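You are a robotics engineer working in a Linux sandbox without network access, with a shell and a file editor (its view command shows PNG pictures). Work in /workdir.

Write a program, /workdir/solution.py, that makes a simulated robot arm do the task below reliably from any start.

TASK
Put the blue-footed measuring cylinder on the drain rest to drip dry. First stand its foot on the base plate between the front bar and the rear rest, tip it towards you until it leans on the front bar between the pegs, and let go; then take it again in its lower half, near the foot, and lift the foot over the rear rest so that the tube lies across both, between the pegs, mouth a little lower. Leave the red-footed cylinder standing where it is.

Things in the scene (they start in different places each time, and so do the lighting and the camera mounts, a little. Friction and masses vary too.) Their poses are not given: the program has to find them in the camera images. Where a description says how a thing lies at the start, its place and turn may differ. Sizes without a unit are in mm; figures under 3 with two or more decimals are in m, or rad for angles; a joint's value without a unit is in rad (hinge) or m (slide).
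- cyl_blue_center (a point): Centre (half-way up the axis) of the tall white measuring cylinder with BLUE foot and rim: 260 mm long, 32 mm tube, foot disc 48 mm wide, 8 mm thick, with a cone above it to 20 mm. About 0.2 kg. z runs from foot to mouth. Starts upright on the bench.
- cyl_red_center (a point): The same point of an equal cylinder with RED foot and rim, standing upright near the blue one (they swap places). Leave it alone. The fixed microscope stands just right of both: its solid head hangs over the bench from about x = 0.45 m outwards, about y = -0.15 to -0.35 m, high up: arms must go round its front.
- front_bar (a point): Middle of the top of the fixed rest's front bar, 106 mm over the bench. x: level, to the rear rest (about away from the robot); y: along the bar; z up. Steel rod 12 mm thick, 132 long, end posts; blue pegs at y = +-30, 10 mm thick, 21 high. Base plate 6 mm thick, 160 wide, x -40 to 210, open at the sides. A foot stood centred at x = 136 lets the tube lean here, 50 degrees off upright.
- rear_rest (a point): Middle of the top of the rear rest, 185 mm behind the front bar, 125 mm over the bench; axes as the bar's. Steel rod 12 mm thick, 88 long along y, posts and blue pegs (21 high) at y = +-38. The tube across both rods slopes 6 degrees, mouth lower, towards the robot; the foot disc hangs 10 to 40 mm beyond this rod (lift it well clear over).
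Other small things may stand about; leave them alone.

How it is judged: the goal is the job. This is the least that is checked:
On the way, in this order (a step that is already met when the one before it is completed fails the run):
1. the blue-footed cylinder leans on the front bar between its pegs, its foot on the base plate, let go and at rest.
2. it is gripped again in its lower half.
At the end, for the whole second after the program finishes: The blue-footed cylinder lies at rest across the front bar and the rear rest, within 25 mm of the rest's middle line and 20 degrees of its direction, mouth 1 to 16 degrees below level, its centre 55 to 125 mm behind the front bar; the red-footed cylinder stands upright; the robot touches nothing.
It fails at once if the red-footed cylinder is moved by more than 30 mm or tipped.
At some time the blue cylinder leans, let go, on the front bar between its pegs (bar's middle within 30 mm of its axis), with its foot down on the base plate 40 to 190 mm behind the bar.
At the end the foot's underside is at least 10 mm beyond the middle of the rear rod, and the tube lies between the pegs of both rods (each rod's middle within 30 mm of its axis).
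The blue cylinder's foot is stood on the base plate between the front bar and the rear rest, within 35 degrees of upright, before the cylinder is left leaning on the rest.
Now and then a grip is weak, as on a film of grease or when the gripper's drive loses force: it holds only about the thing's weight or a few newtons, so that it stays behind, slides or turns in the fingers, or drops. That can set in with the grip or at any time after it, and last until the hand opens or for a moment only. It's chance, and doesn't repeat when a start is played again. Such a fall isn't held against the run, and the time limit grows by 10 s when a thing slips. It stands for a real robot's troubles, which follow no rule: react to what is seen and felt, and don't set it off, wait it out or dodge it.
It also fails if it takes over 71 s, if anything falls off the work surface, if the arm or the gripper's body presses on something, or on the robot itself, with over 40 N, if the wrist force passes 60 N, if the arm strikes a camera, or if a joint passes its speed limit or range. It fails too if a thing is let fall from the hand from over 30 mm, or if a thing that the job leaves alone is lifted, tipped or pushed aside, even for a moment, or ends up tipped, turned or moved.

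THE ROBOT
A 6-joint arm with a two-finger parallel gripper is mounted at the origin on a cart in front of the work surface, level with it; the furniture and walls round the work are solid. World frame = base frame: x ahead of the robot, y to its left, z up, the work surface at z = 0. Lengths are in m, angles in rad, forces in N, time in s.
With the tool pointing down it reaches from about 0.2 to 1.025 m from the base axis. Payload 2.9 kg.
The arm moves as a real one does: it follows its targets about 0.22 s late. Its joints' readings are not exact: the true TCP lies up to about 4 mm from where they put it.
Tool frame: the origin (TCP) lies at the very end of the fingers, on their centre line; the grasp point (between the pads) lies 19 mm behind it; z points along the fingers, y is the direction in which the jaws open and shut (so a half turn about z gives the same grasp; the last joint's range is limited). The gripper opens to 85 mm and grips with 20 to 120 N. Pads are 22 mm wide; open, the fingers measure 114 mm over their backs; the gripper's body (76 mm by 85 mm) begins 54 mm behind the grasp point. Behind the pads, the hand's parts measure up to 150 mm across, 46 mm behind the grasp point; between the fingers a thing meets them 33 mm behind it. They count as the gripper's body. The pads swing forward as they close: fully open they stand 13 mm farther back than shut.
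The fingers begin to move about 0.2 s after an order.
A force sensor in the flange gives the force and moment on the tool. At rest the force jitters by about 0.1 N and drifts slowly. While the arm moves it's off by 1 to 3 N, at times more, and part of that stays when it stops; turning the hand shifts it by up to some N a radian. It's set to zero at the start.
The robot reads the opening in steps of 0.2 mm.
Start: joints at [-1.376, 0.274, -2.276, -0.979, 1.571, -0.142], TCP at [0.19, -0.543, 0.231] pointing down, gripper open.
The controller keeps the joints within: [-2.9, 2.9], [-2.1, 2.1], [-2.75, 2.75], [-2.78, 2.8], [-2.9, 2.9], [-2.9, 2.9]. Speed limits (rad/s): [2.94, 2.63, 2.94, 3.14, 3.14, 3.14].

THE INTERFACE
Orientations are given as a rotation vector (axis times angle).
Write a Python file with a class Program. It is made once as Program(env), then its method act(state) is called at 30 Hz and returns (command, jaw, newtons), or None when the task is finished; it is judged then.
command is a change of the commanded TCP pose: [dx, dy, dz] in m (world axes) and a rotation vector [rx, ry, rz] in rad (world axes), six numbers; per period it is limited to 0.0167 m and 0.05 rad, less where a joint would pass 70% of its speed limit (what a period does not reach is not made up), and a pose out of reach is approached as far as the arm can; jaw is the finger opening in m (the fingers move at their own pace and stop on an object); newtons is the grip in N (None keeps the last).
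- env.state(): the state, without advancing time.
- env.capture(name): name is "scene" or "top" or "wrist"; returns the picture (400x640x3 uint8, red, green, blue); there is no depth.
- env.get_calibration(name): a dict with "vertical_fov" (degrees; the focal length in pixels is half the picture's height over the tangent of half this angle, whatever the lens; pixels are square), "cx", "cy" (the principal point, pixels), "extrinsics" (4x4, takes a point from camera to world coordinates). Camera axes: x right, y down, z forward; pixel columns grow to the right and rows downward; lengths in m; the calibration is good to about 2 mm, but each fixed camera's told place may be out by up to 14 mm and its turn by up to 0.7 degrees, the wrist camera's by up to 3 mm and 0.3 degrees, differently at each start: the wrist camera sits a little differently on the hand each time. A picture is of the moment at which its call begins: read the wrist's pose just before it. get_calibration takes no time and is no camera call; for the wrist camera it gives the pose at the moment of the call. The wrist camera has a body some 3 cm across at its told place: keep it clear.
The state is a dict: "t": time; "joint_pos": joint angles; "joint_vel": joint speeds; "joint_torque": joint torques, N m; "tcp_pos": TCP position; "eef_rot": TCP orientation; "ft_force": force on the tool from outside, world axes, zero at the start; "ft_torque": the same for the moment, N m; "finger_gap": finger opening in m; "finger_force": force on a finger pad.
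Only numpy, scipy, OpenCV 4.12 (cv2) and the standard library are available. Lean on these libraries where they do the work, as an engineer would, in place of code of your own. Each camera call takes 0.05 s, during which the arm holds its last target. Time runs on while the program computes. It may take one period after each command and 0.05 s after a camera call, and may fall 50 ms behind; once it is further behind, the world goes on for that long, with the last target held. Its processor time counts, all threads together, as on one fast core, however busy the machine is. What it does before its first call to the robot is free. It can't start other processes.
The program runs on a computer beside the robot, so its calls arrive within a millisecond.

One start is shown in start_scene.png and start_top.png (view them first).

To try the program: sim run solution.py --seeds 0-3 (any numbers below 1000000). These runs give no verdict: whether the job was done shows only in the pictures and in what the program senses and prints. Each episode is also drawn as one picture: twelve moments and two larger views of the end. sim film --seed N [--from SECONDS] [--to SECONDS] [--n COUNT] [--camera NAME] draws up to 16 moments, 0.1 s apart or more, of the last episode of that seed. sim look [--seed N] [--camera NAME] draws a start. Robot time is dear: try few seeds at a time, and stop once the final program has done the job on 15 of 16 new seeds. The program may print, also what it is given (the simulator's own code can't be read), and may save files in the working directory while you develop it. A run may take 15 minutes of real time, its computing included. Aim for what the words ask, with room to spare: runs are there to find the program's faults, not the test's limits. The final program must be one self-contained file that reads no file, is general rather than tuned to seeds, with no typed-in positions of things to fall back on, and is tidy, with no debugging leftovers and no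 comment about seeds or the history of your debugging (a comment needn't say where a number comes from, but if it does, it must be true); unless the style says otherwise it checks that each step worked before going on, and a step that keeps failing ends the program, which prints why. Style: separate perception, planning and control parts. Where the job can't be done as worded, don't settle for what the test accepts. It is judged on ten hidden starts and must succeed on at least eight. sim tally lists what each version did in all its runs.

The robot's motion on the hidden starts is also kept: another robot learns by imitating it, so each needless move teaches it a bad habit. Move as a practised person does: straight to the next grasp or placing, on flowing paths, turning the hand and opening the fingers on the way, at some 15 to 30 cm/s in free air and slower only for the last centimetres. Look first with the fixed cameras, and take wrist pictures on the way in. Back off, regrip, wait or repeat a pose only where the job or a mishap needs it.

View /workdir/start_scene.png

View /workdir/start_top.png

```bash
cd /workdir; ls -la; sim --help; sim run --help; sim look --help; sim film --help; nproc; python3 -V
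```

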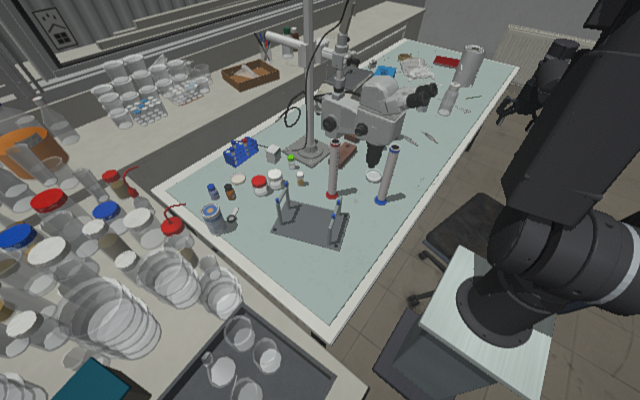

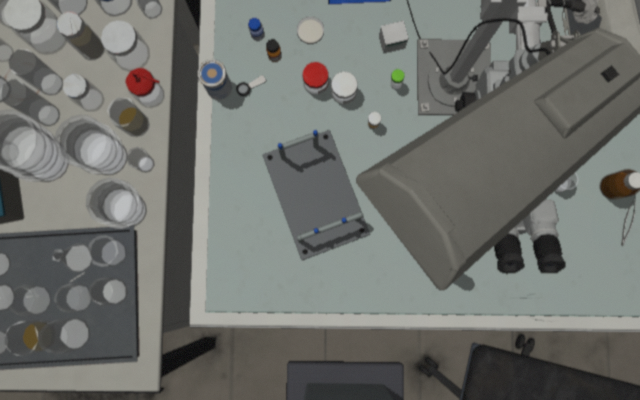

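```text
total 724
drwxr-xr-x  3 agent agent   4096 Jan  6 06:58 .
drwxr-xr-x 23 root  root    4096 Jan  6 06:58 ..
drwxr-xr-x  2 agent agent   4096 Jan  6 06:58 pics
-rw-r--r--  1 agent agent 403607 Jan  1  1970 start_scene.png
-rw-r--r--  1 agent agent 322938 Jan  1  1970 start_top.png
usage: sim [-h] {run,look,film,tally} ...

positional arguments:
  {run,look,film,tally}

options:
  -h, --help            show this help message and exit
usage: sim run [-h] [--seeds SEEDS] [--film] program

positional arguments:
  program

options:
  -h, --help     show this help message and exit
  --seeds SEEDS
  --film
usage: sim look [-h] [--seed SEED] [--camera CAMERA]

options:
  -h, --help       show this help message and exit
  --seed SEED
  --camera CAMERA
usage: sim film [-h] [--seed SEED] [--from START] [--to STOP] [--n N]
                [--camera CAMERA]

options:
  -h, --help       show this help message and exit
  --seed SEED
  --from START
  --to STOP
  --n N
  --camera CAMERA
4
Python 3.13.15
```

```bash
cd /workdir; mkdir -p dev d; cat > dev/grab.py <<'E'
import numpy as np, cv2, pickle, os, time
class Program:
    def __init__(s, env):
        s.env=env
    def act(s, st):
        out={'st':st}
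        for n in ('scene','top','wrist'):
            out[n]=(s.env.get_calibration(n), s.env.capture(n))
        k=len([f for f in os.listdir('/workdir/d') if f.startswith('g')])
        pickle.dump(out,open(f'/workdir/d/g{k}.pk','wb'))
        if k==0:
            print(st)
            for n in ('scene','top','wrist'): print(n,out[n][0])
        return None
E
time sim run dev/grab.py --seeds 0-7; ls d pics; python3 -c "import cv2,scipy,matplotlib"
```

```text
seed 0: ran (1.45 s)
  peaks (forces smoothed over 0.04 s; joint_speed as a share of its limit): {'wrist_N': 0.02, 'joint_speed': 0.0}
seed 1: ran (1.45 s)
  peaks (forces smoothed over 0.04 s; joint_speed as a share of its limit): {'wrist_N': 0.02, 'joint_speed': 0.0}
seed 2: ran (1.45 s)
  peaks (forces smoothed over 0.04 s; joint_speed as a share of its limit): {'wrist_N': 0.02, 'joint_speed': 0.0}
  printed:
    {'t': 0.0, 'joint_pos': array([-1.37627543,  0.27430168, -2.27617687, -0.9784654 ,  1.57078648,
           -0.14227895]), 'joint_vel': array([-0.00115332, -0.00142592,  0.00210277,  0.00122776,  0.00209534,
           -0.00275093]), 'joint_torque': array([ 2.08395493e-02, -4.98673467e+01,  2.77349446e+01, -8.60435841e+00,
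            2.17627328e-03, -2.15610052e-02]), 'tcp_pos': array([ 0.18992761, -0.54231654,  0.23079146]), 'eef_rot': array([-2.56166476e+00,  1.81721176e+00,  1.39665907e-03]), 'ft_force': array([0., 0., 0.]), 'ft_torque': array([-0.00014603,  0.00138199,  0.00104215]), 'finger_force': 0.0, 'finger_gap': 0.085456}
    scene {'vertical_fov': 73.0106620712742, 'cx': 318.45481232579584, 'cy': 197.05227896929446, 'extrinsics': array([[-0.80679587, -0.45322293,  0.37903747,  0.23150955],
           [-0.59082159,  0.6223617 , -0.51341579,  0.51293093],
           [-0.00320659, -0.63816525, -0.76989274,  0.79496025],
           [ 0.        ,  0.        ,  0.        ,  1.        ]])}
    top {'vertical_fov': 32.848044066303856, 'cx': 311.40099978016605, 'cy': 190.09715171993977, 'extrinsics': array([[-0.03044787, -0.98974966,  0.13952968,  0.37977087],
           [-0.99949569,  0.03140778,  0.00468228,  0.08218801],
           [-0.0090166 , -0.13931675, -0.99020682,  1.48593695],
           [ 0.        ,  0.        ,  0.        ,  1.        ]])}
    wrist {'vertical_fov': 63.29851170216814, 'cx': 316.14426882178844, 'cy': 194.76710676866412, 'extrinsics': array([[-9.44048889e-01, -3.18084660e-01, -8.71426624e-02,
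             2.07588823e-01],
           [-3.29804616e-01,  9.11121607e-01,  2.47156493e-01,
            -6.05690648e-01],
           [ 7.80873550e-04,  2.62067865e-01, -9.65049130e-01,
             3.73031585e-01],
           [ 0.00000000e+00,  0.00000000e+00,  0.00000000e+00,
             1.00000000e+00]])}
seed 3: ran (1.45 s)
  peaks (forces smoothed over 0.04 s; joint_speed as a share of its limit): {'wrist_N': 0.02, 'joint_speed': 0.0}
seed 4: ran (1.45 s)
  peaks (forces smoothed over 0.04 s; joint_speed as a share of its limit): {'wrist_N': 0.02, 'joint_speed': 0.0}
seed 5: ran (1.45 s)
  peaks (forces smoothed over 0.04 s; joint_speed as a share of its limit): {'wrist_N': 0.02, 'joint_speed': 0.0}
seed 6: ran (1.45 s)
  peaks (forces smoothed over 0.04 s; joint_speed as a share of its limit): {'wrist_N': 0.02, 'joint_speed': 0.0}
seed 7: ran (1.45 s)
  peaks (forces smoothed over 0.04 s; joint_speed as a share of its limit): {'wrist_N': 0.02, 'joint_speed': 0.0}
8 run
d:
g0.pk
g1.pk
g2.pk
g3.pk
g4.pk
g5.pk
g6.pk
g7.pk

pics:

real	0m29.447s
user	0m0.023s
sys	0m0.015s
Traceback (most recent call last):
  File "<string>", line 1, in <module>
    import cv2,scipy,matplotlib
ModuleNotFoundError: No module named 'matplotlib'
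```

```bash
cd /workdir; cat > dev/m.py <<'E'
import pickle,cv2,numpy as np
G=[pickle.load(open(f'd/g{k}.pk','rb')) for k in range(8)]
def sv(n,im): cv2.imwrite(n,im[...,::-1])
def grid(L,c): return np.vstack([np.hstack(L[i:i+c]) for i in range(0,len(L),c)])
sv('d/sc.png',grid([cv2.resize(g['scene'][1][90:290,210:460],None,fx=2,fy=2,interpolation=cv2.INTER_CUBIC) for g in G],4))
sv('d/top.png',grid([g['top'][1] for g in G[:6]],3))
sv('d/wr.png',G[0]['wrist'][1])
from scipy.spatial.transform import Rotation as R
for g in G:
    s=g['st'];T=np.eye(4);T[:3,:3]=R.from_rotvec(s['eef_rot']).as_matrix();T[:3,3]=s['tcp_pos']
    X=np.linalg.inv(T)@g['wrist'][0]['extrinsics']
    print(X[:3,3].round(4),X[:3,2].round(3),X[:3,0].round(3),g['scene'][0]['extrinsics'][:3,3].round(3),g['top'][0]['extrinsics'][:3,3].round(3),[round(g[n][0]['vertical_fov'],1) for n in('scene','top','wrist')])
print(T)
E
python3 dev/m.py
```

View /workdir/d/sc.png

View /workdir/d/top.png

View /workdir/d/wr.png

```text
[ 0.0655  0.0043 -0.1423] [-0.261  0.001  0.965] [-0.001  1.    -0.001] [0.232 0.513 0.795] [0.38  0.082 1.486] [73.0, 32.8, 63.3]
[ 0.0655  0.0042 -0.1423] [-0.261  0.001  0.965] [-0.001  1.    -0.001] [0.244 0.526 0.8  ] [0.394 0.082 1.479] [73.0, 32.8, 63.3]
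[ 0.0655  0.0042 -0.1423] [-0.261  0.001  0.965] [-0.001  1.    -0.001] [0.258 0.528 0.789] [0.386 0.094 1.448] [73.0, 32.8, 63.3]
[ 0.0655  0.0042 -0.1423] [-0.261  0.001  0.965] [-0.001  1.    -0.001] [0.239 0.507 0.794] [0.397 0.101 1.459] [73.0, 32.8, 63.3]
[ 0.0655  0.0042 -0.1423] [-0.261  0.001  0.965] [-0.001  1.    -0.001] [0.249 0.535 0.818] [0.39  0.091 1.441] [73.0, 32.8, 63.3]
[ 0.0655  0.0042 -0.1423] [-0.261  0.001  0.965] [-0.001  1.    -0.001] [0.249 0.54  0.792] [0.367 0.089 1.474] [73.0, 32.8, 63.3]
[ 0.0655  0.0042 -0.1423] [-0.261  0.001  0.965] [-0.001  1.    -0.001] [0.258 0.541 0.819] [0.371 0.073 1.48 ] [73.0, 32.8, 63.3]
[ 0.0655  0.0042 -0.1423] [-0.261  0.001  0.965] [-0.001  1.    -0.001] [0.223 0.52  0.786] [0.386 0.098 1.447] [73.0, 32.8, 63.3]
[[ 3.30472241e-01 -9.43815686e-01 -2.20549239e-04  1.89914340e-01]
 [-9.43814969e-01 -3.30472265e-01  1.17726479e-03 -5.42322493e-01]
 [-1.18400638e-03 -1.80895661e-04 -9.99999283e-01  2.30793236e-01]
 [ 0.00000000e+00  0.00000000e+00  0.00000000e+00  1.00000000e+00]]
```

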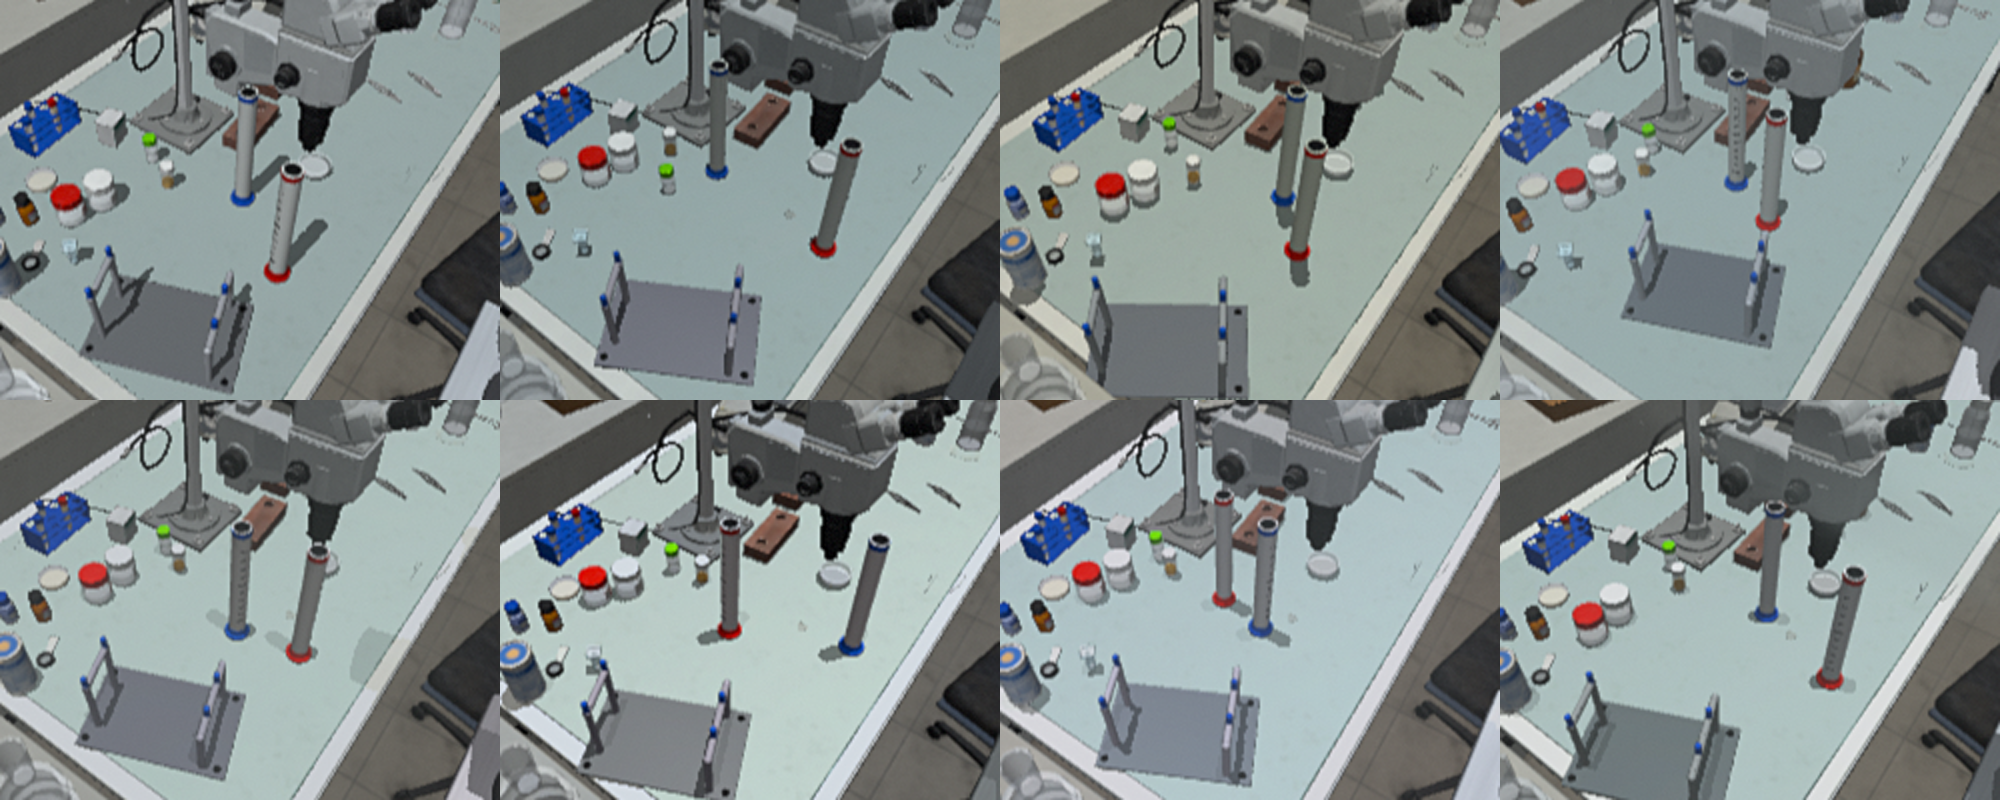

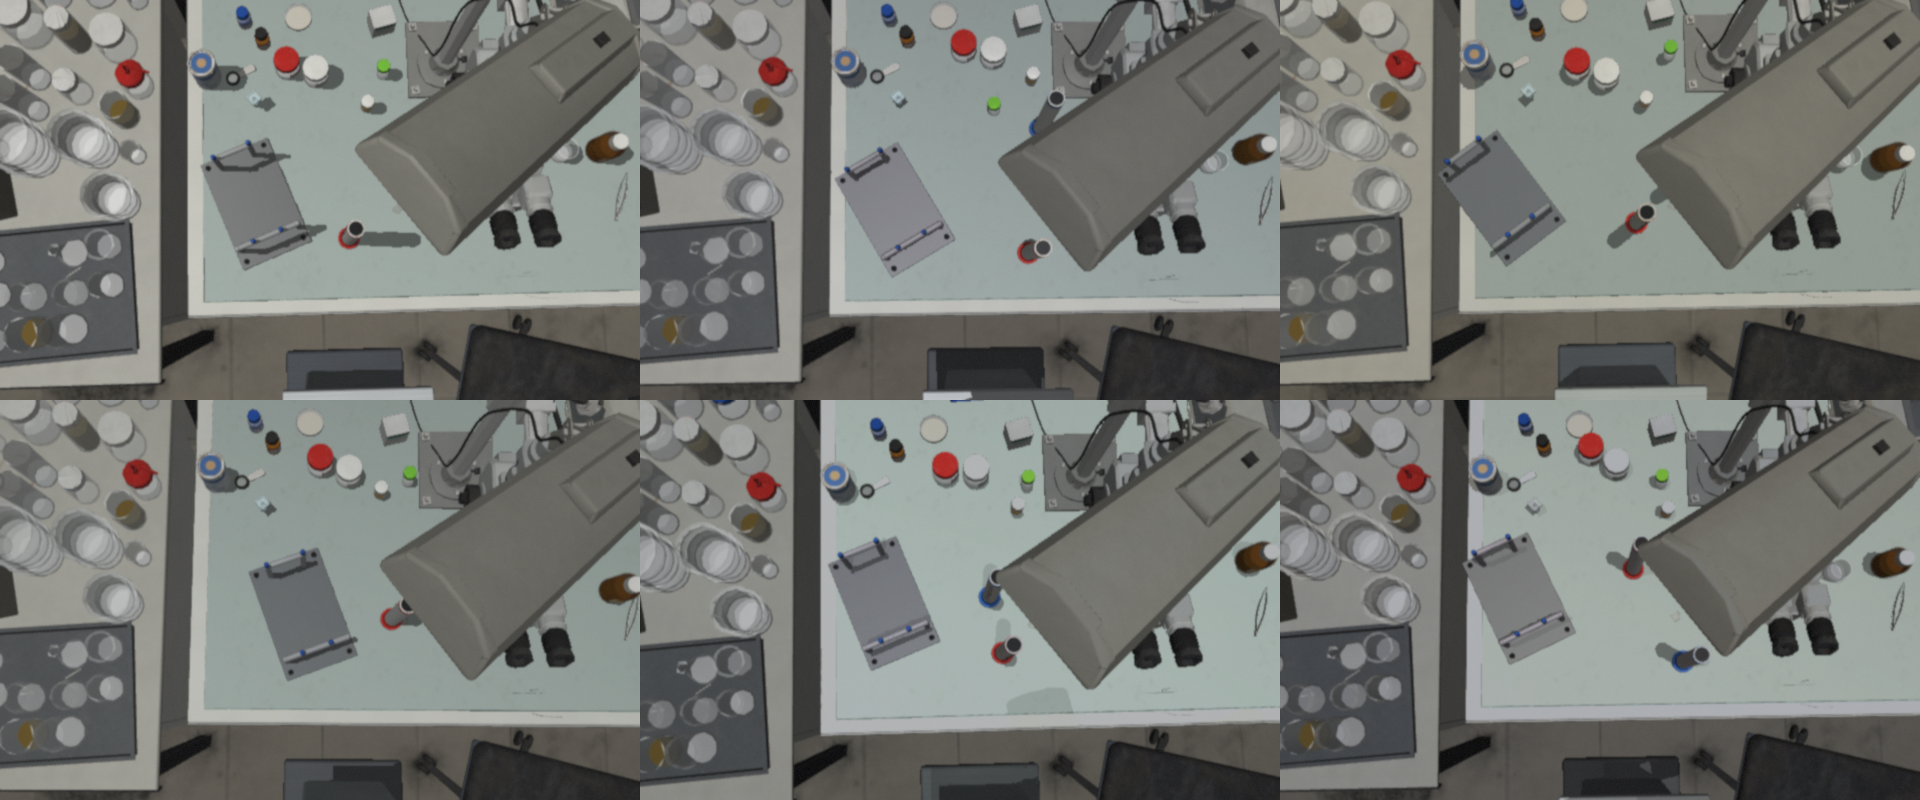

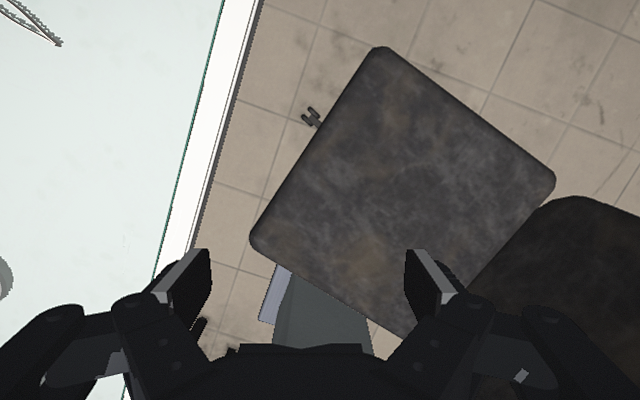

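```bash
cd /workdir; cat > dev/m2.py <<'E'
import pickle,cv2,numpy as np
G=[pickle.load(open(f'd/g{k}.pk','rb')) for k in range(8)]
def sv(n,im): cv2.imwrite(n,im[...,::-1])
def bp(c,u,v,z):
    f=200/np.tan(np.radians(c['vertical_fov']/2));E=c['extrinsics']
    d=E[:3,:3]@[(u-c['cx'])/f,(v-c['cy'])/f,1];return E[:3,3]+d*(z-E[2,3])/d[2]
for g in G:
  print('--')
  for n,z,cols in (('scene',.008,'br'),('top',.13,'b')):
    c,im=g[n];im=im.astype(int)
    for col in cols:
        m=(im[...,2]-np.maximum(im[...,0],im[...,1])>22) if col=='b' else (im[...,0]-np.maximum(im[...,2],im[...,1])>50)
        k,l,s,ce=cv2.connectedComponentsWithStats(m.astype('u1'))
        o=[]
        for i in range(1,k):
            p=bp(c,*ce[i],z)
            if .3<p[0]<.75 and (-.2<p[1]<.15 if n=='scene' else 0.05<p[1]<.4) and s[i,4]>(25 if n=='scene' else 3):o.append((p[:2].round(3).tolist(),int(s[i,4])))
        print(n,col,o)
sv('d/a.png',cv2.resize(G[0]['scene'][1],None,fx=3,fy=3,interpolation=cv2.INTER_CUBIC))
E
python3 dev/m2.py
```

View /workdir/d/a.png

```text
--
scene b [([0.605, -0.071], 61)]
scene r [([0.458, 0.038], 63)]
top b [([0.674, 0.216], 18), ([0.645, 0.288], 18), ([0.494, 0.154], 20), ([0.473, 0.21], 18)]
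--
scene b [([0.71, -0.092], 52)]
scene r [([0.438, -0.057], 55)]
top b [([0.645, 0.225], 19), ([0.607, 0.291], 19), ([0.479, 0.137], 21), ([0.449, 0.189], 20)]
--
scene b [([0.585, -0.098], 60)]
scene r [([0.496, -0.004], 63)]
top b [([0.648, 0.314], 22), ([0.603, 0.375], 25), ([0.492, 0.209], 23), ([0.457, 0.257], 23)]
--
scene b [([0.622, -0.119], 61)]
scene r [([0.518, -0.066], 56)]
top b [([0.661, 0.117], 21), ([0.635, 0.189], 23), ([0.482, 0.062], 22), ([0.462, 0.118], 21)]
--
scene b [([0.585, 0.0], 65)]
scene r [([0.465, -0.022], 56)]
top b [([0.683, 0.225], 19), ([0.656, 0.296], 21), ([0.507, 0.166], 22), ([0.486, 0.221], 23)]
--
scene b [([0.439, -0.108], 70)]
scene r [([0.64, -0.004], 52)]
top b [([0.684, 0.25], 19), ([0.653, 0.319], 20), ([0.511, 0.18], 22), ([0.487, 0.234], 22)]
--
scene b [([0.579, -0.035], 69)]
scene r [([0.68, -0.058], 52)]
top b [([0.67, 0.227], 15), ([0.636, 0.295], 16), ([0.498, 0.148], 18), ([0.471, 0.202], 19)]
--
scene b [([0.578, -0.1], 55)]
scene r [([0.403, -0.035], 60)]
top b [([0.68, 0.256], 21), ([0.649, 0.326], 20), ([0.505, 0.185], 21), ([0.48, 0.239], 20)]
```

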